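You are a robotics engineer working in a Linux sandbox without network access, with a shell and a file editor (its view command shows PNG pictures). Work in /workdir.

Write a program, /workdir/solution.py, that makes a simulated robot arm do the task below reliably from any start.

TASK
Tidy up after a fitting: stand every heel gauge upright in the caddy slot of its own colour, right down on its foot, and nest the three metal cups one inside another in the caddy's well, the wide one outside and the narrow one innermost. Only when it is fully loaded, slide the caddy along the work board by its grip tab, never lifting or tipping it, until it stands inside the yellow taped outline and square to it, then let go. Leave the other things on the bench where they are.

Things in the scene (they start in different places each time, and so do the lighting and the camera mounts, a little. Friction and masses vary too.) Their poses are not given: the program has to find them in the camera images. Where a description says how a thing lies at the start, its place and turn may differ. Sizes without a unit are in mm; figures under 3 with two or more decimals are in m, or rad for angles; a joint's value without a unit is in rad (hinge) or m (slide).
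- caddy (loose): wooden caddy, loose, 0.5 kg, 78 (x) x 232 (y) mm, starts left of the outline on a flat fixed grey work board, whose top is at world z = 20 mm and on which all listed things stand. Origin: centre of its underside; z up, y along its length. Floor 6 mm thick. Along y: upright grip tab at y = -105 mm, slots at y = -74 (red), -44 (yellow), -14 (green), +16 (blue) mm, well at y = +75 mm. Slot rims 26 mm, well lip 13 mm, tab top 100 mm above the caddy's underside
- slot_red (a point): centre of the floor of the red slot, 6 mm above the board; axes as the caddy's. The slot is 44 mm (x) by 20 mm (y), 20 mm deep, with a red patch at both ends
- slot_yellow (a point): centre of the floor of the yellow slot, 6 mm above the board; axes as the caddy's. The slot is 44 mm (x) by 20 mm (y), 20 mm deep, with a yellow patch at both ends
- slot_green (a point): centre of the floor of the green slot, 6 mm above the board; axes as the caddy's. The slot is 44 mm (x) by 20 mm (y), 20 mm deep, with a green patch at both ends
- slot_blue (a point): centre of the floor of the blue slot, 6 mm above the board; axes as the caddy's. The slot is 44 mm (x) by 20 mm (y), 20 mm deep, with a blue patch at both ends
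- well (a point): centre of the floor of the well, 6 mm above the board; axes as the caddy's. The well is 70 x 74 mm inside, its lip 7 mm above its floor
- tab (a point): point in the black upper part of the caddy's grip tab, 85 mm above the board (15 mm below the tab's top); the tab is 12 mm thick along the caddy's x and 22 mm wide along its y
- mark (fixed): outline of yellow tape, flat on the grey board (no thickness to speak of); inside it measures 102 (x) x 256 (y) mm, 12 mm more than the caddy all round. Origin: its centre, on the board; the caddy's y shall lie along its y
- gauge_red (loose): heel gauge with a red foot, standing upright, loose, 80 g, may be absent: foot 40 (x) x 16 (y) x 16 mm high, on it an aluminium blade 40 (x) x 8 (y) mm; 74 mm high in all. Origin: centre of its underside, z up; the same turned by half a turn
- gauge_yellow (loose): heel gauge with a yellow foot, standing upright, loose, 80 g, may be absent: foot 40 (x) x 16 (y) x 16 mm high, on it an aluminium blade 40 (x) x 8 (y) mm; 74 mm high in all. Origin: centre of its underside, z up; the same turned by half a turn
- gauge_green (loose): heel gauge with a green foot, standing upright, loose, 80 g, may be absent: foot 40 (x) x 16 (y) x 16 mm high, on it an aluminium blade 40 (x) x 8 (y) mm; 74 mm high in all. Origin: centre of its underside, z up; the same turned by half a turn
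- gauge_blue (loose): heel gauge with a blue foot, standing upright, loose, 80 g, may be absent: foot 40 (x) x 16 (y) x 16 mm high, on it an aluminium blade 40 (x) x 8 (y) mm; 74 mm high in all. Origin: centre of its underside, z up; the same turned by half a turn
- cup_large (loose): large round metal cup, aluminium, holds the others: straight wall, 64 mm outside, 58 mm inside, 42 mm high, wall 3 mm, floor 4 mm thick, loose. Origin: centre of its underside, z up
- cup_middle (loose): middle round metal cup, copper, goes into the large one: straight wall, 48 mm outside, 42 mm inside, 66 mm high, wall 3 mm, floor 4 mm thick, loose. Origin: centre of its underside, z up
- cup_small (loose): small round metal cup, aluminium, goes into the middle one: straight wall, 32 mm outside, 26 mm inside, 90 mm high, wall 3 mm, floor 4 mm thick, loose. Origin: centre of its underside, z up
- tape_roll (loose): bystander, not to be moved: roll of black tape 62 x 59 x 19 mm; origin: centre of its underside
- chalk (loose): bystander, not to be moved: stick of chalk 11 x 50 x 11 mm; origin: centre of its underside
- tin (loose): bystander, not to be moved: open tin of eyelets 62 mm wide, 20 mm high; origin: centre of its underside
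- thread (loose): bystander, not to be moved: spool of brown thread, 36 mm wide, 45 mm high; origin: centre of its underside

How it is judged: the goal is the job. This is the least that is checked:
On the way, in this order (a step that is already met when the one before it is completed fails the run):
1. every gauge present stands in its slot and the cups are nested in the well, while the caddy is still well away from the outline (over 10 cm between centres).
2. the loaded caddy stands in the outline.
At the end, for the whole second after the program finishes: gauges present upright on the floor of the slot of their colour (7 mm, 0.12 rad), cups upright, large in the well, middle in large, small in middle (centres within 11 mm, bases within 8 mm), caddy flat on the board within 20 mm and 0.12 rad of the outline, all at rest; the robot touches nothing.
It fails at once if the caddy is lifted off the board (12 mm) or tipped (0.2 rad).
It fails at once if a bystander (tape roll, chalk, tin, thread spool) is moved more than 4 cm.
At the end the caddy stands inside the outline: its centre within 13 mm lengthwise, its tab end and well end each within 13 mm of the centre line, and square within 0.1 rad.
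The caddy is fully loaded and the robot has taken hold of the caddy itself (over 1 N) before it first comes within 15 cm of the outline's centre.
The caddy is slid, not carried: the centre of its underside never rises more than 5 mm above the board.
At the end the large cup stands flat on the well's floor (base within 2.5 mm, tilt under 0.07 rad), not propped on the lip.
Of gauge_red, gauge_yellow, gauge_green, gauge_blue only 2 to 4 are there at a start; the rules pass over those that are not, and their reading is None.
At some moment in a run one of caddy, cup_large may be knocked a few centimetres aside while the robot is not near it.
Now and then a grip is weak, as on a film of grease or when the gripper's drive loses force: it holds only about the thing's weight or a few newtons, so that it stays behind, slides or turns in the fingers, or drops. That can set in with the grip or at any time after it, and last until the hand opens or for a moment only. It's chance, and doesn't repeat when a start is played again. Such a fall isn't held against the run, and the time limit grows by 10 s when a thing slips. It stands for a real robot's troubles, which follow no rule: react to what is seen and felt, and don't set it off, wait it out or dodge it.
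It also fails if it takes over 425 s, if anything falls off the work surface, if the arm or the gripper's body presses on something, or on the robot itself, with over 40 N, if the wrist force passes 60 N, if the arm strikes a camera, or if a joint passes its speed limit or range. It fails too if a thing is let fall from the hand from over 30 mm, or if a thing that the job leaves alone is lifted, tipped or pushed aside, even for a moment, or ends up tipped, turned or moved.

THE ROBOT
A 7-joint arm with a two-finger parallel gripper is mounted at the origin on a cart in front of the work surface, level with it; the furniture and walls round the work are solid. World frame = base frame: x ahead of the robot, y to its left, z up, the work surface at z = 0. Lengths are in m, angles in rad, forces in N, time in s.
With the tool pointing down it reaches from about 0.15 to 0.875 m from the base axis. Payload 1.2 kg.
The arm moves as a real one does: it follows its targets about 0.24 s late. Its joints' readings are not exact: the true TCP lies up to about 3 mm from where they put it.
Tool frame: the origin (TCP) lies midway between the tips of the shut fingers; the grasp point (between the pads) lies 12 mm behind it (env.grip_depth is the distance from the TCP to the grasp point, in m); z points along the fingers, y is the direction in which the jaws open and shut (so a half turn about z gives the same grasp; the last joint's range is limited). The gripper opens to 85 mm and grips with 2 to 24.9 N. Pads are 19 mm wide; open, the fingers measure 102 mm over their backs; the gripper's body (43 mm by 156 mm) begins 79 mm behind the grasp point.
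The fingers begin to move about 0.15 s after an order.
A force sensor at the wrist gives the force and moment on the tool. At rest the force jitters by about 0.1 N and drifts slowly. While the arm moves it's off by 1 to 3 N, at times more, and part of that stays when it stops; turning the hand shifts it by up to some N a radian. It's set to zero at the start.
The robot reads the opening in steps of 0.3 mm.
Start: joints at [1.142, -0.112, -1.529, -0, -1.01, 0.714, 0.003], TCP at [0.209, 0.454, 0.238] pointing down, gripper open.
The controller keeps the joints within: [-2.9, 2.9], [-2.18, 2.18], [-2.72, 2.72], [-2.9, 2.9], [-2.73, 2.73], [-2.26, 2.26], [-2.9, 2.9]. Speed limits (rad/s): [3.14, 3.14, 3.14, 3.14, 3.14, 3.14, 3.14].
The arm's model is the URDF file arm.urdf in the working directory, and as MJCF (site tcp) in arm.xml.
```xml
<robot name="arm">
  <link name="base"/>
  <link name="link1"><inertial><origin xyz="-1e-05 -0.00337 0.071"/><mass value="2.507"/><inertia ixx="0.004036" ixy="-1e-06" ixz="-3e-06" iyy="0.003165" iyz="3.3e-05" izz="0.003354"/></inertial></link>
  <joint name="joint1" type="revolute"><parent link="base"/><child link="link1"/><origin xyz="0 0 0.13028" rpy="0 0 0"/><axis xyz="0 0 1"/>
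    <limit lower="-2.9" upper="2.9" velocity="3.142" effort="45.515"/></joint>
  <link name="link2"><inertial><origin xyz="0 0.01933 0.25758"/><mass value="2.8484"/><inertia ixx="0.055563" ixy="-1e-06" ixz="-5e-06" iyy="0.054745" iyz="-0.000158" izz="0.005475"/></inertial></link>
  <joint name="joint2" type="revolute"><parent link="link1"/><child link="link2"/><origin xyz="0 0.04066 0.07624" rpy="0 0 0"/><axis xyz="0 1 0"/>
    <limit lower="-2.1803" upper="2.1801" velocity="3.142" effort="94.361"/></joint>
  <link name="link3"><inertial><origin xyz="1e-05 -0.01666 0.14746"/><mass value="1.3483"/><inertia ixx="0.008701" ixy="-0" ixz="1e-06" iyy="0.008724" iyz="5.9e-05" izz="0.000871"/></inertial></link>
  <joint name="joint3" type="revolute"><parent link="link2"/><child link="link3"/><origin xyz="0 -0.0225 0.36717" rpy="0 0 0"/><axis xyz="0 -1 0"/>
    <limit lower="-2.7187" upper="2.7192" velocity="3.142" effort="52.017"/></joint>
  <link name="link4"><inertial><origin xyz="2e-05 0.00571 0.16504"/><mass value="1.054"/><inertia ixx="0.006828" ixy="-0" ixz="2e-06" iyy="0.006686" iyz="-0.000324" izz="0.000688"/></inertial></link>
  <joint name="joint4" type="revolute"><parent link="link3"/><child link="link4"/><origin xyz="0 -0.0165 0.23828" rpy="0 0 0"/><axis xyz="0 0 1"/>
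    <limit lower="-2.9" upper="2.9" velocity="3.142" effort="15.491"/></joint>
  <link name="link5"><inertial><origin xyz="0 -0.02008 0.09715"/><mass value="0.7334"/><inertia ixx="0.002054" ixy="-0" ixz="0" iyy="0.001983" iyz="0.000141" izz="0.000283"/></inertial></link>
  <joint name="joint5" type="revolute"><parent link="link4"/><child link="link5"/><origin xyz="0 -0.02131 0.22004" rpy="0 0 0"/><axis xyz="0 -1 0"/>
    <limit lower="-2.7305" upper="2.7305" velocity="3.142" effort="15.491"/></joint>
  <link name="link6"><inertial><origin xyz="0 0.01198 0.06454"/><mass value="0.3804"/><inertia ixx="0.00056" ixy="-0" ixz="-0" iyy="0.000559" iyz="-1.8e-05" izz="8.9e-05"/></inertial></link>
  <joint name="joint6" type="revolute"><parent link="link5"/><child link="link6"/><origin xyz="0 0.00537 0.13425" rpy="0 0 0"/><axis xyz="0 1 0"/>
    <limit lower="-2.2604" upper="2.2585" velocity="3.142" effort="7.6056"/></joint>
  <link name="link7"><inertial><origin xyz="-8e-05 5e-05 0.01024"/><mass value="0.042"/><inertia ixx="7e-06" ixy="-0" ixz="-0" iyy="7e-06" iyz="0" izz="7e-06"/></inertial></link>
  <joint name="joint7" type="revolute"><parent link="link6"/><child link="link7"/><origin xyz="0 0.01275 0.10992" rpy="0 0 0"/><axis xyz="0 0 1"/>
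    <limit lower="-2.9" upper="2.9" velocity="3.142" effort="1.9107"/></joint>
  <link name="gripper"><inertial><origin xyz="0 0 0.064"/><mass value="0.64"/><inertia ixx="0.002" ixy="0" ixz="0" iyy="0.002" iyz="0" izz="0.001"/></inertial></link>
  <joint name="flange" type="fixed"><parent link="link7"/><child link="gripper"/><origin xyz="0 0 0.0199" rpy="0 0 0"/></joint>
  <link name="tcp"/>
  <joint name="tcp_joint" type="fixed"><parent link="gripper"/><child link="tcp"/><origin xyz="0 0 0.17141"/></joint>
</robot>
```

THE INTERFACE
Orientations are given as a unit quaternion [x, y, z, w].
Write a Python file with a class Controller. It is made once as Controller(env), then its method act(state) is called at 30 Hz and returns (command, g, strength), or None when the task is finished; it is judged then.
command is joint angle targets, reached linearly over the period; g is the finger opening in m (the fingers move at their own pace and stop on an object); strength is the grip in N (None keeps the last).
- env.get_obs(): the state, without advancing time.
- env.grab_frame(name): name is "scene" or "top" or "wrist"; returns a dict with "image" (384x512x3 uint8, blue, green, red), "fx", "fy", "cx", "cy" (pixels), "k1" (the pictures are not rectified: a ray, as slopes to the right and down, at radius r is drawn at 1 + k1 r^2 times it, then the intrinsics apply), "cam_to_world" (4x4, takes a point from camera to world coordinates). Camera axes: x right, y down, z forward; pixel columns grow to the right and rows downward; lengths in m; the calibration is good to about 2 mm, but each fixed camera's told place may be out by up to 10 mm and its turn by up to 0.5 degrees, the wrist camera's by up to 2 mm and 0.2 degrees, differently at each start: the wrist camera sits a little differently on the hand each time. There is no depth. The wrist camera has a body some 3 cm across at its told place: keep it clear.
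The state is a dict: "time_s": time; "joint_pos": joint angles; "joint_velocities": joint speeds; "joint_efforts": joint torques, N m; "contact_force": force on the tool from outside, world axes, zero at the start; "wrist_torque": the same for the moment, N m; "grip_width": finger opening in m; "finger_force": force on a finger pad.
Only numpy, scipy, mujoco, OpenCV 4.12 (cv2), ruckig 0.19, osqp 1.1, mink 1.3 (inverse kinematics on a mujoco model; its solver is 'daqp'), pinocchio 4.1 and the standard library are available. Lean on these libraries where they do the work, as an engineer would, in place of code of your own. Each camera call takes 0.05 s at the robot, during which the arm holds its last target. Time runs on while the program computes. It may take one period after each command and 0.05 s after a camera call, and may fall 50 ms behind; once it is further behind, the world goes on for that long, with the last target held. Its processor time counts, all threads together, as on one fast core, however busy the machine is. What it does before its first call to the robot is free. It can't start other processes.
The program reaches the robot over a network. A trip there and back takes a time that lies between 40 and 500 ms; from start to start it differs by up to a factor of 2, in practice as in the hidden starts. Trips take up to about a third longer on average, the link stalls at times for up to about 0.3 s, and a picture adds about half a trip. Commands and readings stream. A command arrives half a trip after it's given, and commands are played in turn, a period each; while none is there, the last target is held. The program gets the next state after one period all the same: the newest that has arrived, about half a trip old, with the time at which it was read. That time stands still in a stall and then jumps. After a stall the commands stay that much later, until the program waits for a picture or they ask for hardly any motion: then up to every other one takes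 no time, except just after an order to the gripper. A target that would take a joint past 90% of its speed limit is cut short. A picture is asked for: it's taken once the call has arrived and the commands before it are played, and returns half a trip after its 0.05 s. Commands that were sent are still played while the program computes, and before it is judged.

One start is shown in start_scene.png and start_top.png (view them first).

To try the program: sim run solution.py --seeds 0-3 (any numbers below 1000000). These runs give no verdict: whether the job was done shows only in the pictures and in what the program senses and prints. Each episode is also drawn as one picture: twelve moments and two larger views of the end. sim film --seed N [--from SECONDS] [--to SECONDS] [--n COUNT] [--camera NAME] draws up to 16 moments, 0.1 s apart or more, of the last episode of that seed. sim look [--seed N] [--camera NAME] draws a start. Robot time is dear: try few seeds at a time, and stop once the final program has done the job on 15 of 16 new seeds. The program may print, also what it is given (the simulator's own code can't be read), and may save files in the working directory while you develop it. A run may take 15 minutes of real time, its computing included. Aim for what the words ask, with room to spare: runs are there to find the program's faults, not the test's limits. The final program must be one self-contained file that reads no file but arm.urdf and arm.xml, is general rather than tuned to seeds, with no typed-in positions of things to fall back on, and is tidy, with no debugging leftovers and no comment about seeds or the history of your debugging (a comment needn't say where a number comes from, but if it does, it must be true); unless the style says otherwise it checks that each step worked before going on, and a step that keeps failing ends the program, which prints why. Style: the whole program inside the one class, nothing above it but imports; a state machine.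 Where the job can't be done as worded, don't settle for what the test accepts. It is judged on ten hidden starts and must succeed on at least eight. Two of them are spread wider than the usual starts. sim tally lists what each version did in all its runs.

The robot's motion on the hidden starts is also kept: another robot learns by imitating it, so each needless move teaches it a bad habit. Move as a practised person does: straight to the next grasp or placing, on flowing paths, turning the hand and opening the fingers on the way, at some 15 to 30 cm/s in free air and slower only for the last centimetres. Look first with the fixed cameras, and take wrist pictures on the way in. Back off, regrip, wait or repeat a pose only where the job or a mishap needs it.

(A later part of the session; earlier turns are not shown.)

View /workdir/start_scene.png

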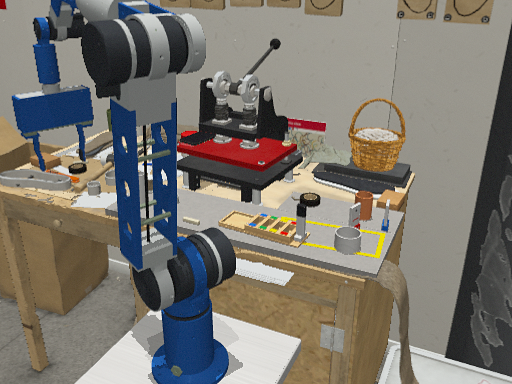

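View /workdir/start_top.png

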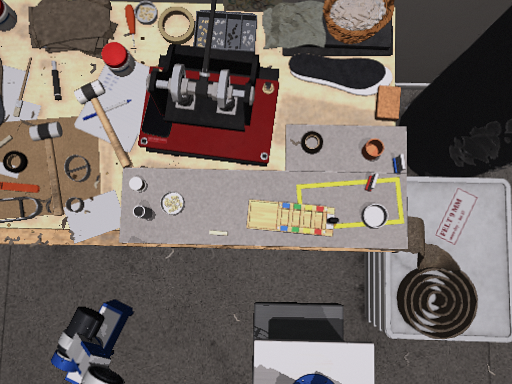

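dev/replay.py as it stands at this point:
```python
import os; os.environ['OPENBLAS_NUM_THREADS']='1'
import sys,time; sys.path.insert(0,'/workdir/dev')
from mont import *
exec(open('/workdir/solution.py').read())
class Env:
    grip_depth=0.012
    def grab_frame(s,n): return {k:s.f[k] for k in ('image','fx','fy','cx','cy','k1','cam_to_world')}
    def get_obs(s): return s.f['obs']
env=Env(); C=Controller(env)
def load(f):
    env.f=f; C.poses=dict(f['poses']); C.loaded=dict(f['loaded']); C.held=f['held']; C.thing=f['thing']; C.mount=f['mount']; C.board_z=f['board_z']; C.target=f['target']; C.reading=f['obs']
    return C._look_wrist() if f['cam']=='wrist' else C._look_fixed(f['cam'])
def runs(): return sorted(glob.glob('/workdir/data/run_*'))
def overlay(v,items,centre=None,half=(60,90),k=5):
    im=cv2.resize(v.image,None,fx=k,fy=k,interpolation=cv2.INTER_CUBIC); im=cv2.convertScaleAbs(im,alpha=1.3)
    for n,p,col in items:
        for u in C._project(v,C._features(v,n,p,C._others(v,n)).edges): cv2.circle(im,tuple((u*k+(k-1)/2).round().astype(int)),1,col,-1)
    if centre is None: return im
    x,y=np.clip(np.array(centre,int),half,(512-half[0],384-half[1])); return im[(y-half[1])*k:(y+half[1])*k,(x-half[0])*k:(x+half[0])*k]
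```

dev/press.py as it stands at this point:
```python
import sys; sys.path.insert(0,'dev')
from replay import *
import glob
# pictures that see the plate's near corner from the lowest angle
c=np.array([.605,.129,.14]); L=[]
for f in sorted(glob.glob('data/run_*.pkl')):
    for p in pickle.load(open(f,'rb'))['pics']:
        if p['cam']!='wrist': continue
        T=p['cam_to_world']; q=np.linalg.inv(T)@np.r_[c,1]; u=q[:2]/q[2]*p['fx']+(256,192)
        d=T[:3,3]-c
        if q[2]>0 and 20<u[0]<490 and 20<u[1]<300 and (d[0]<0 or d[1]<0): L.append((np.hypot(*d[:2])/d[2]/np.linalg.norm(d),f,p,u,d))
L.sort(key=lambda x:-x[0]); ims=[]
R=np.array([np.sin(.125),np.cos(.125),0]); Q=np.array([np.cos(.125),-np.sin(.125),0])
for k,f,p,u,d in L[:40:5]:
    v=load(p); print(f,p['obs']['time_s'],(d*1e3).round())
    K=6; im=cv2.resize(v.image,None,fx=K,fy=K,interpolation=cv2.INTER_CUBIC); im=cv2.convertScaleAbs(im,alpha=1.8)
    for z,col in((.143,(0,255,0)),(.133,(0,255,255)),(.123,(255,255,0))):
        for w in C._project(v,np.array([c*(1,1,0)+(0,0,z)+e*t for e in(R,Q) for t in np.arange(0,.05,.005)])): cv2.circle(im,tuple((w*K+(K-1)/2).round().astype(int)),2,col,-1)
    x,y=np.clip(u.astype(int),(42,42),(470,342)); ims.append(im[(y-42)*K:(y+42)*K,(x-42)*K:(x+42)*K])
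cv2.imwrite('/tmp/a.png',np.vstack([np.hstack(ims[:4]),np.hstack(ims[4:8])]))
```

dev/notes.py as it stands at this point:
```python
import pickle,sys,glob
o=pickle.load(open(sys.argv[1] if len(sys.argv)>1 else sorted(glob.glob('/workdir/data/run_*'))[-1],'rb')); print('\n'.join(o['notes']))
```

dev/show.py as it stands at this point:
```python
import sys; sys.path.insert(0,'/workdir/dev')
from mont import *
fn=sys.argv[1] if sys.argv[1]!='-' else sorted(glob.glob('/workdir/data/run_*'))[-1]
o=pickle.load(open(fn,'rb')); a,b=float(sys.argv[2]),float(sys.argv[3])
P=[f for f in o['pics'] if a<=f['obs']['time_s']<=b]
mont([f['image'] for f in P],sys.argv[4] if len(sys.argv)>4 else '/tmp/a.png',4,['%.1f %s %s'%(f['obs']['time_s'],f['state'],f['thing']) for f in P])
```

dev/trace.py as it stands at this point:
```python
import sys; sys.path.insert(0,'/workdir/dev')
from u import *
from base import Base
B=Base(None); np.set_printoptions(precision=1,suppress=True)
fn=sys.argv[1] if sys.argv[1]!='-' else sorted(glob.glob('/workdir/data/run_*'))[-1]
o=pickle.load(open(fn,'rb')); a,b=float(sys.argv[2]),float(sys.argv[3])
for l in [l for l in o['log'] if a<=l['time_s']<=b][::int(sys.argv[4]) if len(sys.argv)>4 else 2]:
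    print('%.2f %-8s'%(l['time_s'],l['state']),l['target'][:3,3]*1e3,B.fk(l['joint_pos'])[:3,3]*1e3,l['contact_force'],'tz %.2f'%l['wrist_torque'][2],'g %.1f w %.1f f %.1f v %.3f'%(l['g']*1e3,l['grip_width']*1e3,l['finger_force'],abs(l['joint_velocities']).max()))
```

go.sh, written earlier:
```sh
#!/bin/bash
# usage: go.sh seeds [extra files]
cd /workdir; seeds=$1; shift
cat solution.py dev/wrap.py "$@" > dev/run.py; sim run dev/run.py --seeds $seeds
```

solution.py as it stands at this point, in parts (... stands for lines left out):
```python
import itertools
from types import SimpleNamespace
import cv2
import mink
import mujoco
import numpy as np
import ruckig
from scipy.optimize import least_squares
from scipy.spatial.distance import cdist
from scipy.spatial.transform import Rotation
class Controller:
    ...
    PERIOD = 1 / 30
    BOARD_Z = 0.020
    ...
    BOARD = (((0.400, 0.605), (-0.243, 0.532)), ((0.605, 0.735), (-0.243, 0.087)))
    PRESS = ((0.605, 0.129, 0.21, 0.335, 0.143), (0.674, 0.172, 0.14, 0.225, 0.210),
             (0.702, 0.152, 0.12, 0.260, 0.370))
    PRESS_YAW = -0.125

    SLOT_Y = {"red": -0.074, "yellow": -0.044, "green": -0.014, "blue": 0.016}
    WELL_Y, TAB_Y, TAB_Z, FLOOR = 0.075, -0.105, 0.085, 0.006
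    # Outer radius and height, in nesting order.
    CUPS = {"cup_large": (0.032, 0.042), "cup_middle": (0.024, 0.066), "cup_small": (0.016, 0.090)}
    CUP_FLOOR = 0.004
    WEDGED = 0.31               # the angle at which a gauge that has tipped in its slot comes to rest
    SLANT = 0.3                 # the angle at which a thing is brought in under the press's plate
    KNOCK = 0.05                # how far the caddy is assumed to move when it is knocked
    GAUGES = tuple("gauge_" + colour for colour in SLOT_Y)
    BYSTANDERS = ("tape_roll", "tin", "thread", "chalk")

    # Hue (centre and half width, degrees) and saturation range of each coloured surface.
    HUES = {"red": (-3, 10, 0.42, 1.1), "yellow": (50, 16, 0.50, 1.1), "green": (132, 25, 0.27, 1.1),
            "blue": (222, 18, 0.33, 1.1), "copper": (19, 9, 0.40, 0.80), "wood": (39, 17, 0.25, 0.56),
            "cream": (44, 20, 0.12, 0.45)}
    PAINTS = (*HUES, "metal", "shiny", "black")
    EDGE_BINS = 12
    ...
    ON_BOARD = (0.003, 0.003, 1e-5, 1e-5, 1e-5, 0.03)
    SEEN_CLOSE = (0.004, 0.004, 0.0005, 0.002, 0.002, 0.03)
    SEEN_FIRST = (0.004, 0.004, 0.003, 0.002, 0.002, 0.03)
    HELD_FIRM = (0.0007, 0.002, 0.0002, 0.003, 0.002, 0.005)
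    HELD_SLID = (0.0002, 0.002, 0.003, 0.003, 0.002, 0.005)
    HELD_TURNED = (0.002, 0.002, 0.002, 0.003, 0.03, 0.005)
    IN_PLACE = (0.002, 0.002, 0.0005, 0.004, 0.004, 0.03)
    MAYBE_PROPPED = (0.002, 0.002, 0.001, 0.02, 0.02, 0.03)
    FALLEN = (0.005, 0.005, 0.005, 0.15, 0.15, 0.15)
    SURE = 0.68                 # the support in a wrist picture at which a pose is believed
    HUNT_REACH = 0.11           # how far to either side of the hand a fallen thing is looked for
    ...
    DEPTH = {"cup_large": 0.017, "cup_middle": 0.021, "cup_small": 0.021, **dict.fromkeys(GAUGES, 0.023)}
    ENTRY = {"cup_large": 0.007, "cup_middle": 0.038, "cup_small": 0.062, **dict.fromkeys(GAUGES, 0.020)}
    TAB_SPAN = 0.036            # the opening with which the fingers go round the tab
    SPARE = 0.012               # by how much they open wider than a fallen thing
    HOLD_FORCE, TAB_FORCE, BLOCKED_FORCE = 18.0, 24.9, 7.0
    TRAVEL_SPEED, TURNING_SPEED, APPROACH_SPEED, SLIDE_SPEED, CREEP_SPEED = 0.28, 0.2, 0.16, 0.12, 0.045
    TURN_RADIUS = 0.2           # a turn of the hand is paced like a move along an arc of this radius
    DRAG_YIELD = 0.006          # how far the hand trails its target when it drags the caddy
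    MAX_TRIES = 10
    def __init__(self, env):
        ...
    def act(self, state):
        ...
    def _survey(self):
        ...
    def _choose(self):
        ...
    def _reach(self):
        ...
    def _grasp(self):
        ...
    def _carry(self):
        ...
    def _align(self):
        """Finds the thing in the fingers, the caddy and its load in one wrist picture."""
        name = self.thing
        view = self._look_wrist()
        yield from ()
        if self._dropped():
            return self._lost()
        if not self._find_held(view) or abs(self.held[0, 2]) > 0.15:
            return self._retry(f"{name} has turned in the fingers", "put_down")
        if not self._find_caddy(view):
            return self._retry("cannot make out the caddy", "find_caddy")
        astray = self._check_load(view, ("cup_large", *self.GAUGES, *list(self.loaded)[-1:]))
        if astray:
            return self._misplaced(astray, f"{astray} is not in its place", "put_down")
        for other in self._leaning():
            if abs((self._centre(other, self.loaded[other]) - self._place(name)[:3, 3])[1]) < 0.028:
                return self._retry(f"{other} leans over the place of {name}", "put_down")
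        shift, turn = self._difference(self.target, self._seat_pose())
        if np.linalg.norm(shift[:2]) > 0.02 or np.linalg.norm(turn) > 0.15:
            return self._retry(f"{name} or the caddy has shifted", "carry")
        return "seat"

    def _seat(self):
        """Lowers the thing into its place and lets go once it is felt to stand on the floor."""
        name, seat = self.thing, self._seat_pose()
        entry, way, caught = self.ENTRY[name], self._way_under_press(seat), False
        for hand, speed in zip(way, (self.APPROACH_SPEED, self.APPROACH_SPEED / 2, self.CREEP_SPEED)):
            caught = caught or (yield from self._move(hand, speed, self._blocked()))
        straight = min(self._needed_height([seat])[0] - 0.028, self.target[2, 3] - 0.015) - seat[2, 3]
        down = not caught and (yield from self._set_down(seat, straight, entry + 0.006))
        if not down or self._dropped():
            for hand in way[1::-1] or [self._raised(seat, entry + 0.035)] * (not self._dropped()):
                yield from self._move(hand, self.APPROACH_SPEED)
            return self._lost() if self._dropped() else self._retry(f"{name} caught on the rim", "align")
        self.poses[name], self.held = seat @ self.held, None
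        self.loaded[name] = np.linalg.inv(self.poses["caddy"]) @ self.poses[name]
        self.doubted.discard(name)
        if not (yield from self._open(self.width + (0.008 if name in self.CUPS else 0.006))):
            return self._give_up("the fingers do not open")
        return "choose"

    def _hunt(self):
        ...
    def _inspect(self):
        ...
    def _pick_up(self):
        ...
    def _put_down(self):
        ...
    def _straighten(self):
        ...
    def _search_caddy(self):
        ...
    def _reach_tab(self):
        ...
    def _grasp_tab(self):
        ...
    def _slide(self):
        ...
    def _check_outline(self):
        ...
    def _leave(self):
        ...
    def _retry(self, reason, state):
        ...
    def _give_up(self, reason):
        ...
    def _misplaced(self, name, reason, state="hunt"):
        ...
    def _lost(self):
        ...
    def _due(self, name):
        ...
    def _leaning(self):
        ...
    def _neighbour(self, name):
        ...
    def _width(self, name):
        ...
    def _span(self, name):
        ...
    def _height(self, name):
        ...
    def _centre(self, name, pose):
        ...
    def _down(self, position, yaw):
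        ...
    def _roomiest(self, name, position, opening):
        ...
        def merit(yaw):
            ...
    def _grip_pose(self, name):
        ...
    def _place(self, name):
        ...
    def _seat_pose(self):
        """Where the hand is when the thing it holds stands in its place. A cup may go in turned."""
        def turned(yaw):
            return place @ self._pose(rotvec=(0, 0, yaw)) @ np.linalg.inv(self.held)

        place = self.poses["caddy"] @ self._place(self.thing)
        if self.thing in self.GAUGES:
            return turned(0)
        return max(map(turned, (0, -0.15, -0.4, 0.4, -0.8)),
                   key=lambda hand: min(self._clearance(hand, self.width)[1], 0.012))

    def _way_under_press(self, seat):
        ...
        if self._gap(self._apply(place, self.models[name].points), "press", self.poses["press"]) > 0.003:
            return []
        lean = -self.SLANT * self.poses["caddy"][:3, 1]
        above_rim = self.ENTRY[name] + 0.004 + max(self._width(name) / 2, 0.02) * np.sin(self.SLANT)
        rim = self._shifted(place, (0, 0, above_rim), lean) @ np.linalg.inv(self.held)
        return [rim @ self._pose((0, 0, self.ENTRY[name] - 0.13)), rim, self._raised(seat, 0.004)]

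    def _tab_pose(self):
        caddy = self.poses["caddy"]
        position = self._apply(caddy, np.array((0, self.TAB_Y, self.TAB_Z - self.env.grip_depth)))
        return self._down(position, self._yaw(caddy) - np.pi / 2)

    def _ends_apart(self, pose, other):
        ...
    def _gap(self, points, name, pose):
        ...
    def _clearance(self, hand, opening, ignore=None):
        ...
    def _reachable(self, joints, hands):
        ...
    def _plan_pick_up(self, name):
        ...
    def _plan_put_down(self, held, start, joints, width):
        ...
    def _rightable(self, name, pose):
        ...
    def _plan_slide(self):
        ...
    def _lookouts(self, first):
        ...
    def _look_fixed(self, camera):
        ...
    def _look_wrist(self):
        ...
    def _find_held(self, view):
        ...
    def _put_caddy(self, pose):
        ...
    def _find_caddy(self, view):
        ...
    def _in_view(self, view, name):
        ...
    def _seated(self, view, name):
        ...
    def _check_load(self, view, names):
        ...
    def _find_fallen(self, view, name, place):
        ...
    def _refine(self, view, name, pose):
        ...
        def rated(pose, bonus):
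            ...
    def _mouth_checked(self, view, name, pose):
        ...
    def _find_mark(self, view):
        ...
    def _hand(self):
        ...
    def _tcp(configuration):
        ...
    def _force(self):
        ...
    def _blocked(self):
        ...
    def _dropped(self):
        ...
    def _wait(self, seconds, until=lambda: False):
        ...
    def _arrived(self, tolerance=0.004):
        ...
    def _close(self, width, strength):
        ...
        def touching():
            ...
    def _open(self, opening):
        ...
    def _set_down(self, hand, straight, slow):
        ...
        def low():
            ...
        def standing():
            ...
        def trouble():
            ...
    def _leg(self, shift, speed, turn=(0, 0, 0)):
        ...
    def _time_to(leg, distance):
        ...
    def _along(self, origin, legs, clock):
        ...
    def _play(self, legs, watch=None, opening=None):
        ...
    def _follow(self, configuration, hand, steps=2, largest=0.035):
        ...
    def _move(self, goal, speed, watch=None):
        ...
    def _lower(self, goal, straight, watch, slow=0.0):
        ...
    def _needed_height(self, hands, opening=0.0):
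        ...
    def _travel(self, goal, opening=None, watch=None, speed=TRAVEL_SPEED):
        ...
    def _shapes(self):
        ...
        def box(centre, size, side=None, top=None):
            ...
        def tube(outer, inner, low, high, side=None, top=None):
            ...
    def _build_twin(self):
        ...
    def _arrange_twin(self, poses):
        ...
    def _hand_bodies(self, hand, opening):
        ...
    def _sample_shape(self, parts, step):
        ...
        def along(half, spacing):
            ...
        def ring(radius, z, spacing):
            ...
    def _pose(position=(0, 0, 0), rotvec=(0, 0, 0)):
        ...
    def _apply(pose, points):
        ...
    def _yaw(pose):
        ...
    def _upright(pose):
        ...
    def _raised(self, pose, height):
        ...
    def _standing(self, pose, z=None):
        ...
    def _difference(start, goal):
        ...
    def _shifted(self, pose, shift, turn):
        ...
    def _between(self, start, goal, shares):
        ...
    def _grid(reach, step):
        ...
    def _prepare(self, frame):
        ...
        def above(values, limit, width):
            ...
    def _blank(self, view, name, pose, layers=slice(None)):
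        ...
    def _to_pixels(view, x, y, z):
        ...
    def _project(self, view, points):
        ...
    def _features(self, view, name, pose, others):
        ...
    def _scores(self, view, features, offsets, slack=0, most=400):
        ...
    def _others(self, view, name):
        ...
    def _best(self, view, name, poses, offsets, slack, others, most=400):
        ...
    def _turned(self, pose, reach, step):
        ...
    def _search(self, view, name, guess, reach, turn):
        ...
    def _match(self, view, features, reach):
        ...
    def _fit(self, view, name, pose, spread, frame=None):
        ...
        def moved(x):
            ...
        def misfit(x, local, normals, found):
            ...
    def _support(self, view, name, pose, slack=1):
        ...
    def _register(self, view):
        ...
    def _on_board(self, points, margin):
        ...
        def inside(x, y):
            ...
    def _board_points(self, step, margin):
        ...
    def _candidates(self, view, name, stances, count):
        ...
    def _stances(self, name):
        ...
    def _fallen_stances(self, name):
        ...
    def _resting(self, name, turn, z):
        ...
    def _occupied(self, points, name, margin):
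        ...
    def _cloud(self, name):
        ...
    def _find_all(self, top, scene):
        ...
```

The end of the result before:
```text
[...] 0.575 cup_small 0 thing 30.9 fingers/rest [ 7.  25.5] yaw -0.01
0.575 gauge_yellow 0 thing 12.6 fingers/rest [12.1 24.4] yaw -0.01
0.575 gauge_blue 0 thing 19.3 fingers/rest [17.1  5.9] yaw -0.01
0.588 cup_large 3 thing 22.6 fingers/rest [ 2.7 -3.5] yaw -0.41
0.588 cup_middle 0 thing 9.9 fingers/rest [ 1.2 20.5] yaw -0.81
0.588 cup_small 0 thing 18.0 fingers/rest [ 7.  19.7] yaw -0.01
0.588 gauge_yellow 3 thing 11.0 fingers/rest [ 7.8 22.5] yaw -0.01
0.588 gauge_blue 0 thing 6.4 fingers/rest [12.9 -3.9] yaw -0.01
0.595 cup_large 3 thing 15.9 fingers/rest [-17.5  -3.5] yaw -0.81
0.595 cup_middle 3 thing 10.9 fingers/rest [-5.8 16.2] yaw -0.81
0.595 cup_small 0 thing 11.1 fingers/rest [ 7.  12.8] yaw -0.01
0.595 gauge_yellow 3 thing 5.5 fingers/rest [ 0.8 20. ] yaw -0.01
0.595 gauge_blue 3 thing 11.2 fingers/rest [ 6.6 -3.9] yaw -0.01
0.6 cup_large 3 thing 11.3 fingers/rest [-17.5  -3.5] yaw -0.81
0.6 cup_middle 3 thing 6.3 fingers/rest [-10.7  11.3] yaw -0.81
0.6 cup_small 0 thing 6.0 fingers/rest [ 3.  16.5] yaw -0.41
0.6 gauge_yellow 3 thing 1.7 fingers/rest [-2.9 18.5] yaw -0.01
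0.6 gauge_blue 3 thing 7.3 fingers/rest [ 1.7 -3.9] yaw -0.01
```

```bash
cd /workdir && cat > dev/press2.py <<'E'
import sys; sys.path.insert(0,'dev')
from replay import *
import glob
c=np.array([.69,.19,.2]); L=[]
for f in sorted(glob.glob('data/run_*.pkl')):
    for p in pickle.load(open(f,'rb'))['pics']:
        if p['cam']!='wrist': continue
        T=p['cam_to_world']; q=np.linalg.inv(T)@np.r_[c,1]; u=q[:2]/q[2]*p['fx']+(256,192)
        d=T[:3,3]-c
        if q[2]>0 and 10<u[0]<500 and 10<u[1]<300: L.append((np.hypot(*d[:2])/d[2],f,p,u,d))
L.sort(key=lambda x:-x[0]); ims=[]; print(len(L))
S=[p for p in pickle.load(open('data/run_1799229603_69ba.pkl','rb'))['pics'] if p['cam']!='wrist']
for p in [l[2] for l in L[::max(len(L)//4,1)][:4]]+S:
    v=load(p); print(p['cam'],(v.eye*1e3).round())
    K=1.3 if p['cam']=='wrist' else 4; im=cv2.convertScaleAbs(cv2.resize(v.image,None,fx=K,fy=K,interpolation=cv2.INTER_CUBIC),alpha=1.8)
    pts=C._cloud('press'); pts=pts[C._apply(v.from_world,pts)[:,2]>.02]
    for w,z in zip(C._project(v,pts),pts[:,2]):
        if z>.14: cv2.circle(im,tuple((w*K).round().astype(int)),2,(0,255,0) if abs(z-.21)<1e-3 else (255,255,0),-1)
    if p['cam']!='wrist':
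        x,y=(C._project(v,np.array([.72,.27,.2]))*K).astype(int); x=max(x,333);y=max(y,250); im=im[y-250:y+249,x-333:x+333]
    ims.append(cv2.resize(im,(666,499)))
cv2.imwrite('/tmp/a.png',np.vstack([np.hstack(ims[:3]),np.hstack(ims[3:6])]))
E
python dev/press2.py
```

View /tmp/a.png

```text
4
wrist [659. 114. 374.]
wrist [664. 123. 377.]
wrist [664. 123. 377.]
wrist [658. 131. 381.]
top [ 425.  155. 1435.]
scene [-605. -418.  656.]
```

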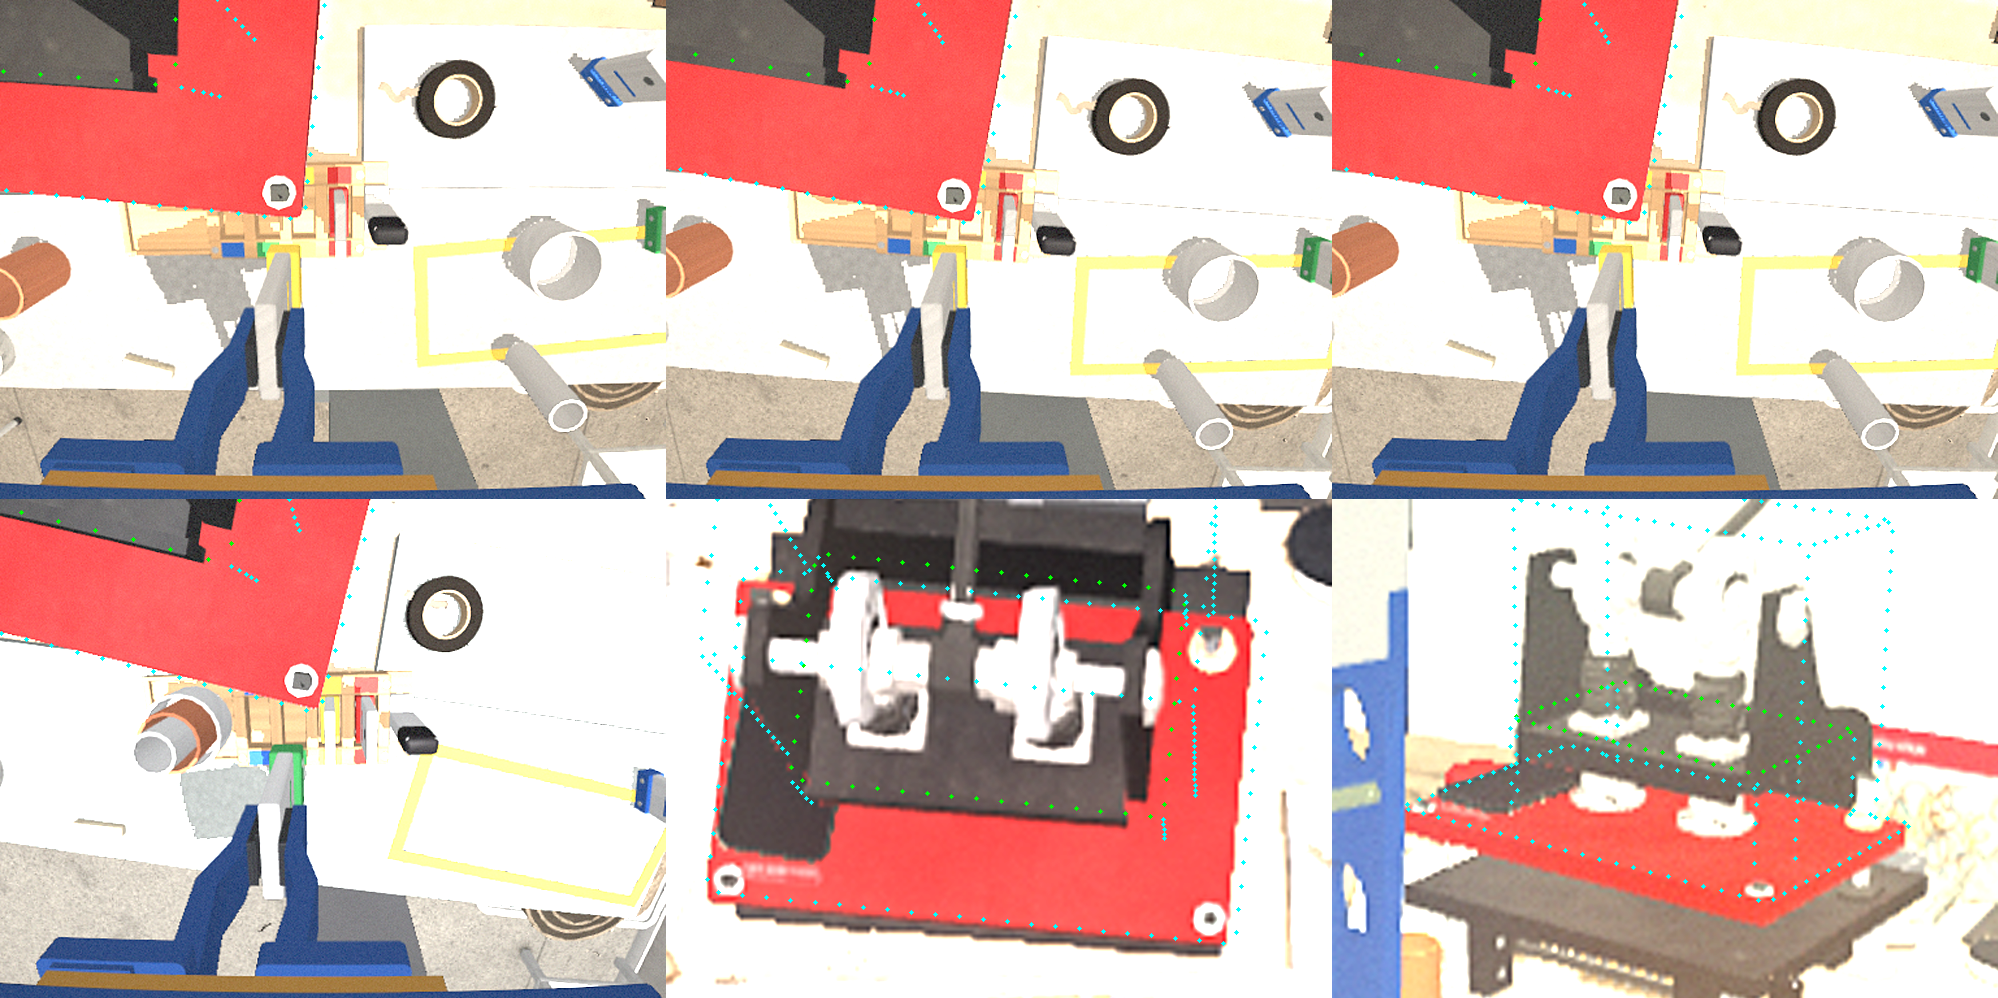

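```bash
cd /workdir && cat >> dev/press.py <<'E'
sel=L[:40:5]
obs={2:(1418-1008,42),4:(415,752-504),5:(905-504,818-504),7:(1580-1512,795-504)}
V=[]
for i,(a,b) in obs.items():
    k,f,p,u,d=sel[i]; x,y=np.clip(u.astype(int),(42,42),(470,342)); V.append((load(p),np.array([x-42+(a-2.5)/6,y-42+(b-2.5)/6])))
r=least_squares(lambda X:np.hstack([C._project(v,X)-w for v,w in V]),(.63,.13,.07)); print('lower plate corner',(r.x*1e3).round(1),r.fun.round(1))
E
python dev/press.py | tail -1
```

```text
lower plate corner [607.9 133.2  83. ] [ 0.5  0.6 -0.4 -1.4  0.  -0.2 -0.4  0.9]
```

```bash
cd /workdir && python - <<'E'
exec(open('dev/ed.py').read())
between('''        return max(map(turned, (0, -0.15''','''    def _tab_pose''','''        def room(hand):
            fingers, rest = self._clearance(hand, self.width)
            return min(4 * fingers, rest, 0.012)

        return max(map(turned, (0, -0.15, -0.4, 0.4, -0.8)), key=room)

    def _gap_to_press(self, seat):
        return self._gap(self._apply(seat @ self.held, self.models[self.thing].points), "press", self.poses["press"])

    def _way_past_press(self, seat):
        """If a knock has left the thing's place hard by the press, the hand poses that bring the
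        thing in leaning away from it: high up, at the place's rim, and upright just short of the seat."""
        if self._gap_to_press(seat) > 0.003:
            return []
        name, lean = self.thing, -self.SLANT * self.poses["caddy"][:3, 1]
        above_rim = self.ENTRY[name] + 0.004 + max(self._width(name) / 2, 0.02) * np.sin(self.SLANT)
        rim = self._shifted(seat @ self.held, (0, 0, above_rim), lean) @ np.linalg.inv(self.held)
        return [rim @ self._pose((0, 0, self.ENTRY[name] - 0.13)), rim, self._raised(seat, 0.004)]

''')
rep("self._way_under_press(seat)","self._way_past_press(seat)")
rep("brought in under the press's plate","brought in past the press")
rep('''        shift, turn = self._difference(self.target, self._seat_pose())
''','''        seat = self._seat_pose()
        if self._gap_to_press(seat) < -0.005:
            return self._give_up(f"the press covers the place of {name}, and the caddy may not be moved yet")
        shift, turn = self._difference(self.target, seat)
''')
save()
E
dev/go.sh 10 dev/tip.py dev/c4.py
```

```text
seed 10: ran (100.65 s, 8.91 s of it while the program computed)
  peaks (forces smoothed over 0.04 s; joint_speed as a share of its limit): {'wrist_N': 11.45, 'joint_speed': 0.47}
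  printed:
    17.9 s: gauge_yellow or the caddy has shifted
    53.9 s: gauge_blue is not in its place
    72.8 s: gauge_blue is not where it was
    loaded ['gauge_red', 'gauge_yellow', 'gauge_green', 'gauge_blue']
    data/run_1799229916_8002.pkl
seed 10 drawn, picture: /workdir/pics/film_30_10.png
1 run
```

```bash
cd /workdir && python dev/notes.py data/run_1799229916_8002.pkl | awk '$1>17'| cut -c1-150; python dev/show.py data/run_1799229916_8002.pkl 19 101 /tmp/a.png; python dev/trace.py data/run_1799229916_8002.pkl 19.5 25 6
```

View /tmp/a.png

```text
 17.93    sup gauge_yellow 0.79 [533.7 138.4 147. ] yaw -0.021 up 1.000
 17.93    sup gauge_yellow 0.79 [533.7 138.6 146.9] yaw -0.033 up 1.000
 17.93    sup gauge_yellow 0.79 [533.7 138.4 147. ] yaw -0.021 up 1.000
 17.93    held [ 0.  0. 51.] -> [-0.1  1.9 50.9] pitch 0.000
 17.93    sup caddy 0.27 [535.1 182.5  17.6] yaw -0.108 up 1.000
 17.93    sup caddy 0.94 [588.  179.7  17.8] yaw -0.005 up 1.000
 17.93    sup gauge_red 0.96 [585.9 106.5  23.9] yaw 0.001 up 1.000
 17.93 carry gauge_yellow cpu 0.25
 19.54    sup gauge_yellow 0.79 [580.4 137.3 170.3] yaw -0.032 up 1.000
 19.54    sup gauge_yellow 0.79 [580.4 137.3 170.3] yaw -0.032 up 1.000
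 19.54    sup gauge_yellow 0.79 [580.4 137.3 170.3] yaw -0.032 up 1.000
 19.54    held [-0.1  1.9 50.9] -> [-0.1  2.  50.9] pitch 0.000
 19.54    sup caddy 0.93 [587.8 180.   17.2] yaw -0.002 up 1.000
 19.54    sup gauge_red 0.89 [585.9 106.7  23.3] yaw 0.013 up 1.000
 19.54 seat gauge_yellow cpu 0.15
 24.91 reach gauge_green cpu 0.01
 27.74    sup gauge_green 0.70 [ 566.8 -182.4   26.9] yaw 0.159 up 1.000
 27.74 grasp gauge_green cpu 0.09
 29.32 carry gauge_green cpu 0.01
 31.80    sup gauge_green 0.76 [586.7 157.9 174.4] yaw 0.007 up 1.000
 31.80    sup gauge_green 0.80 [585.2 158.2 169.7] yaw 0.004 up 1.000
 31.80    sup gauge_green 0.80 [585.2 158.2 169.7] yaw 0.004 up 1.000
 31.80    held [-0.  0. 51.] -> [ 0.5  1.5 55.7] pitch 0.000
 31.80    sup caddy 0.84 [587.5 179.8  16.3] yaw -0.003 up 1.000
 31.80    sup gauge_red 0.91 [585.4 107.4  22.3] yaw 0.003 up 1.000
 31.80 seat gauge_green cpu 0.15
 37.02 TIP gauge_green -1
 41.47 reach gauge_blue cpu 0.01
 43.89    sup gauge_blue 0.69 [ 688.  -112.6   16.6] yaw 0.818 up 1.000
 43.89 grasp gauge_blue cpu 0.07
 45.52 carry gauge_blue cpu 0.01
 48.26    sup gauge_blue 0.79 [588.2 198.2 183.4] yaw 0.017 up 1.000
 48.26    sup gauge_blue 0.80 [588.1 198.3 183.2] yaw -0.009 up 1.000
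 48.26    sup gauge_blue 0.79 [588.2 198.2 183.4] yaw 0.017 up 1.000
 48.26    held [ 0.  0. 51.] -> [-0.8  1.7 49.8] pitch 0.000
 48.26    sup caddy 0.89 [587.1 179.5  16.2] yaw -0.007 up 1.000
 48.26    sup gauge_red 0.93 [585.  106.1  22.2] yaw 0.004 up 1.000
 48.26    sup gauge_yellow 0.94 [588.3 137.1  22.1] yaw 0.018 up 1.000
 48.26    sup gauge_green 0.93 [587.4 167.   22.2] yaw 0.030 up 1.000
 48.26 seat gauge_blue cpu 0.19
 51.09 reach_tab caddy cpu 0.00
 53.88    sup caddy 0.70 [591.2 179.6  17.2] yaw -0.003 up 1.000
 53.88    sup gauge_red 0.89 [588.9 105.2  25.9] yaw 0.001 up 1.000
 53.88    sup gauge_yellow 0.99 [593.6 137.2  23.2] yaw -0.019 up 1.000
 53.88    sup gauge_green 0.98 [591.6 167.2  23.2] yaw -0.005 up 1.000
 53.88    sup gauge_blue 0.28 [586.8 195.4  23.4] yaw -0.006 up 1.000
 53.88 hunt gauge_blue cpu 0.18
 56.20    sup caddy 0.84 [586.9 179.6  16.2] yaw -0.004 up 1.000
 56.20    fallen gauge_blue [591.3 195.6]
 56.20 hunt gauge_blue cpu 1.88
 59.57    sup caddy 0.91 [588.  178.7  17. ] yaw -0.005 up 1.000
 59.57    fallen gauge_blue [464.2 212.8]
 59.57    sup gauge_blue 0.70 [608.5 193.7  54.8] yaw 3.113 up 0.457
 59.57 inspect gauge_blue cpu 1.88
 62.96    sup gauge_blue 0.73 [612.  196.1  62.9] yaw -2.955 up 0.347
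 62.96    sup gauge_blue 0.58 [612.8 202.   36.7] yaw -2.125 up 0.000
 62.96 pick_up gauge_blue cpu 0.17
 66.53 put_down gauge_blue cpu 0.03
 70.92 reach gauge_blue cpu 0.00
 72.83    sup gauge_blue 0.41 [460.1 194.3  20.1] yaw -2.181 up 1.000
 72.83    sup gauge_blue 0.55 [443.  166.6  17.1] yaw -2.187 up 0.999
 72.83 hunt gauge_blue cpu 0.12
 74.70    sup caddy 0.92 [588.  177.5  17.1] yaw -0.001 up 1.000
 74.70    fallen gauge_blue [467.5 204.5]
 74.70    sup gauge_blue 0.89 [443.1 165.7  40.5] yaw 1.213 up 0.001
 74.70 inspect gauge_blue cpu 2.00
 78.30    sup gauge_blue 0.89 [441.6 164.4  40.6] yaw -0.974 up -0.003
 78.30    sup gauge_blue 0.89 [441.6 164.4  40.3] yaw -0.829 up -0.000
 78.30 pick_up gauge_blue cpu 0.14
 82.17 put_down gauge_blue cpu 0.03
 87.48 reach gauge_blue cpu 0.01
 89.53    sup gauge_blue 0.84 [468.1 184.5  20. ] yaw 1.044 up 1.000
 89.53 grasp gauge_blue cpu 0.06
 91.12 carry gauge_blue cpu 0.01
 93.30    sup gauge_blue 0.78 [581.2 193.  172.4] yaw 0.061 up 1.000
 93.30    sup gauge_blue 0.80 [580.8 193.2 171. ] yaw 0.060 up 1.000
 93.30    sup gauge_blue 0.78 [581.2 193.  172.4] yaw 0.061 up 1.000
 93.30    held [-0.  0. 51.] -> [-0.   1.5 51.1] pitch 0.000
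 93.30    sup caddy 0.90 [587.1 178.3  16.4] yaw -0.002 up 1.000
 93.30    sup gauge_red 0.92 [585.3 105.1  22.4] yaw 0.005 up 1.000
 93.30    sup gauge_yellow 0.95 [588.3 135.8  22.4] yaw 0.014 up 1.000
 93.30    sup gauge_green 0.89 [587.7 166.   22.4] yaw 0.049 up 1.000
 93.30 seat gauge_blue cpu 0.17
 96.02 reach_tab caddy cpu 0.01
 98.94    sup caddy 0.88 [590.8 178.9  16.5] yaw 0.006 up 1.000
 98.94    sup gauge_red 0.95 [589.2 103.8  27.3] yaw 0.005 up 1.000
 98.94    sup gauge_yellow 1.00 [594.7 136.6  22.5] yaw -0.004 up 1.000
 98.94    sup gauge_green 0.51 [585.4 166.9  22.5] yaw 0.062 up 0.997
 98.94    sup gauge_blue 0.94 [590.9 193.1  25.5] yaw -0.009 up 1.000
 98.94 done caddy cpu 0.18
19.71 seat     [587.5 133.8 221.9] [587.2 134.3 221.9] [ 0.7  1.  -0.7] tz -0.01 g 0.0 w 7.8 f 18.0 v 0.026
19.91 seat     [577.  133.9 218.5] [587.4 134.8 222. ] [ 0.3  0.3 -0.8] tz 0.01 g 0.0 w 7.8 f 18.0 v 0.011
20.12 seat     [552.9 134.  210.9] [587.7 133.7 222. ] [ 0.3  0.5 -1. ] tz -0.00 g 0.0 w 7.8 f 18.0 v 0.007
20.28 seat     [540.4 134.1 207. ] [588.8 132.6 221.6] [ 2.3  1.4 -0.7] tz 0.00 g 0.0 w 7.8 f 18.0 v 0.290
20.51 seat     [540.3 134.1 206.1] [570.7 131.6 217.2] [ 1.1 -0.  -0.6] tz -0.01 g 0.0 w 7.8 f 18.0 v 0.808
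20.72 seat     [544.  134.1 194.1] [549.7 133.5 212. ] [ 1.1 -0.5 -2.1] tz -0.01 g 0.0 w 7.8 f 18.0 v 0.613
20.92 seat     [548.7 134.1 178.8] [541.2 135.4 208.9] [ 0.   0.6 -1.4] tz -0.01 g 0.0 w 7.8 f 18.0 v 0.176
21.12 seat     [553.4 134.  163.5] [541.7 134.7 203.5] [ 0.4  0.7 -0.4] tz -0.01 g 0.0 w 7.8 f 18.0 v 0.096
21.32 seat     [558.2 134.  148.3] [545.1 135.  192.2] [0.7 0.1 0.4] tz -0.01 g 0.0 w 7.8 f 18.0 v 0.086
21.50 seat     [562.9 134.  133. ] [549.2 134.5 177.7] [ 1.2  0.7 -2.1] tz -0.01 g 0.0 w 7.8 f 18.0 v 0.094
21.71 seat     [567.6 134.  117.7] [554.2 134.1 161.3] [ 0.9  0.7 -2. ] tz -0.01 g 0.0 w 7.8 f 18.0 v 0.099
21.88 seat     [571.9 134.  103.9] [558.4 134.  147.8] [ 0.1 -0.3 -0.2] tz -0.03 g 0.0 w 7.8 f 18.0 v 0.100
22.09 seat     [572.5 134.  101.8] [563.3 134.  131.9] [ 0.2  0.3 -0.6] tz 0.00 g 0.0 w 7.8 f 18.0 v 0.107
22.32 seat     [574.  134.   99.4] [568.6 134.  114.9] [0.9 0.5 0.1] tz -0.01 g 0.0 w 7.8 f 18.0 v 0.106
22.51 seat     [576.3 134.   95.9] [571.3 133.8 104.8] [ 1.   0.1 -1. ] tz -0.01 g 0.0 w 7.8 f 18.0 v 0.041
22.70 seat     [578.6 134.   92.3] [571.2 133.4  99.7] [ 0.7  0.1 -1.4] tz 0.00 g 0.0 w 7.8 f 18.0 v 0.104
22.92 seat     [580.8 134.   88.8] [573.7 133.7  96.9] [ 0.5  0.3 -0.8] tz -0.01 g 0.0 w 7.8 f 18.0 v 0.209
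23.12 seat     [583.1 134.   85.3] [576.8 133.9  94.8] [ 0.6 -0.2 -0.5] tz 0.00 g 0.0 w 7.8 f 18.0 v 0.219
23.32 seat     [585.3 134.   81.7] [579.2 133.9  91.6] [ 0.4 -0.1 -0.1] tz -0.00 g 0.0 w 7.8 f 18.0 v 0.222
23.51 seat     [587.4 134.   78.5] [581.4 133.9  88.3] [ 0.4  1.3 -0.5] tz -0.00 g 0.0 w 7.8 f 18.0 v 0.218
23.72 seat     [587.6 134.   77.4] [583.8 134.   84.6] [ 0.7  1.2 -1.1] tz 0.01 g 0.0 w 7.8 f 18.0 v 0.221
23.90 seat     [587.6 134.   73. ] [585.8 134.   81.4] [ 1.   0.7 -0.7] tz -0.01 g 0.0 w 7.8 f 18.0 v 0.215
24.11 seat     [587.6 134.   73. ] [587.5 133.   78.7] [ 0.7  0.4 -0.7] tz -0.00 g 0.0 w 7.8 f 18.0 v 0.075
24.31 seat     [587.6 134.   73. ] [588.8 132.4  76.1] [ 1.1  0.3 -0.6] tz -0.01 g 0.0 w 7.8 f 18.0 v 0.032
24.51 seat     [587.6 134.   73. ] [588.8 132.4  75.3] [0.4 0.3 2.8] tz 0.01 g 14.0 w 7.8 f 18.0 v 0.007
24.72 seat     [587.6 134.   73. ] [588.7 132.5  74.7] [ 0.7 -0.2  3. ] tz -0.01 g 14.0 w 7.8 f 18.0 v 0.013
24.91 reach    [587.6 134.   73. ] [588.3 133.6  73.9] [0.4 0.5 0.4] tz 0.00 g 14.0 w 10.0 f 0.0 v 0.110
```

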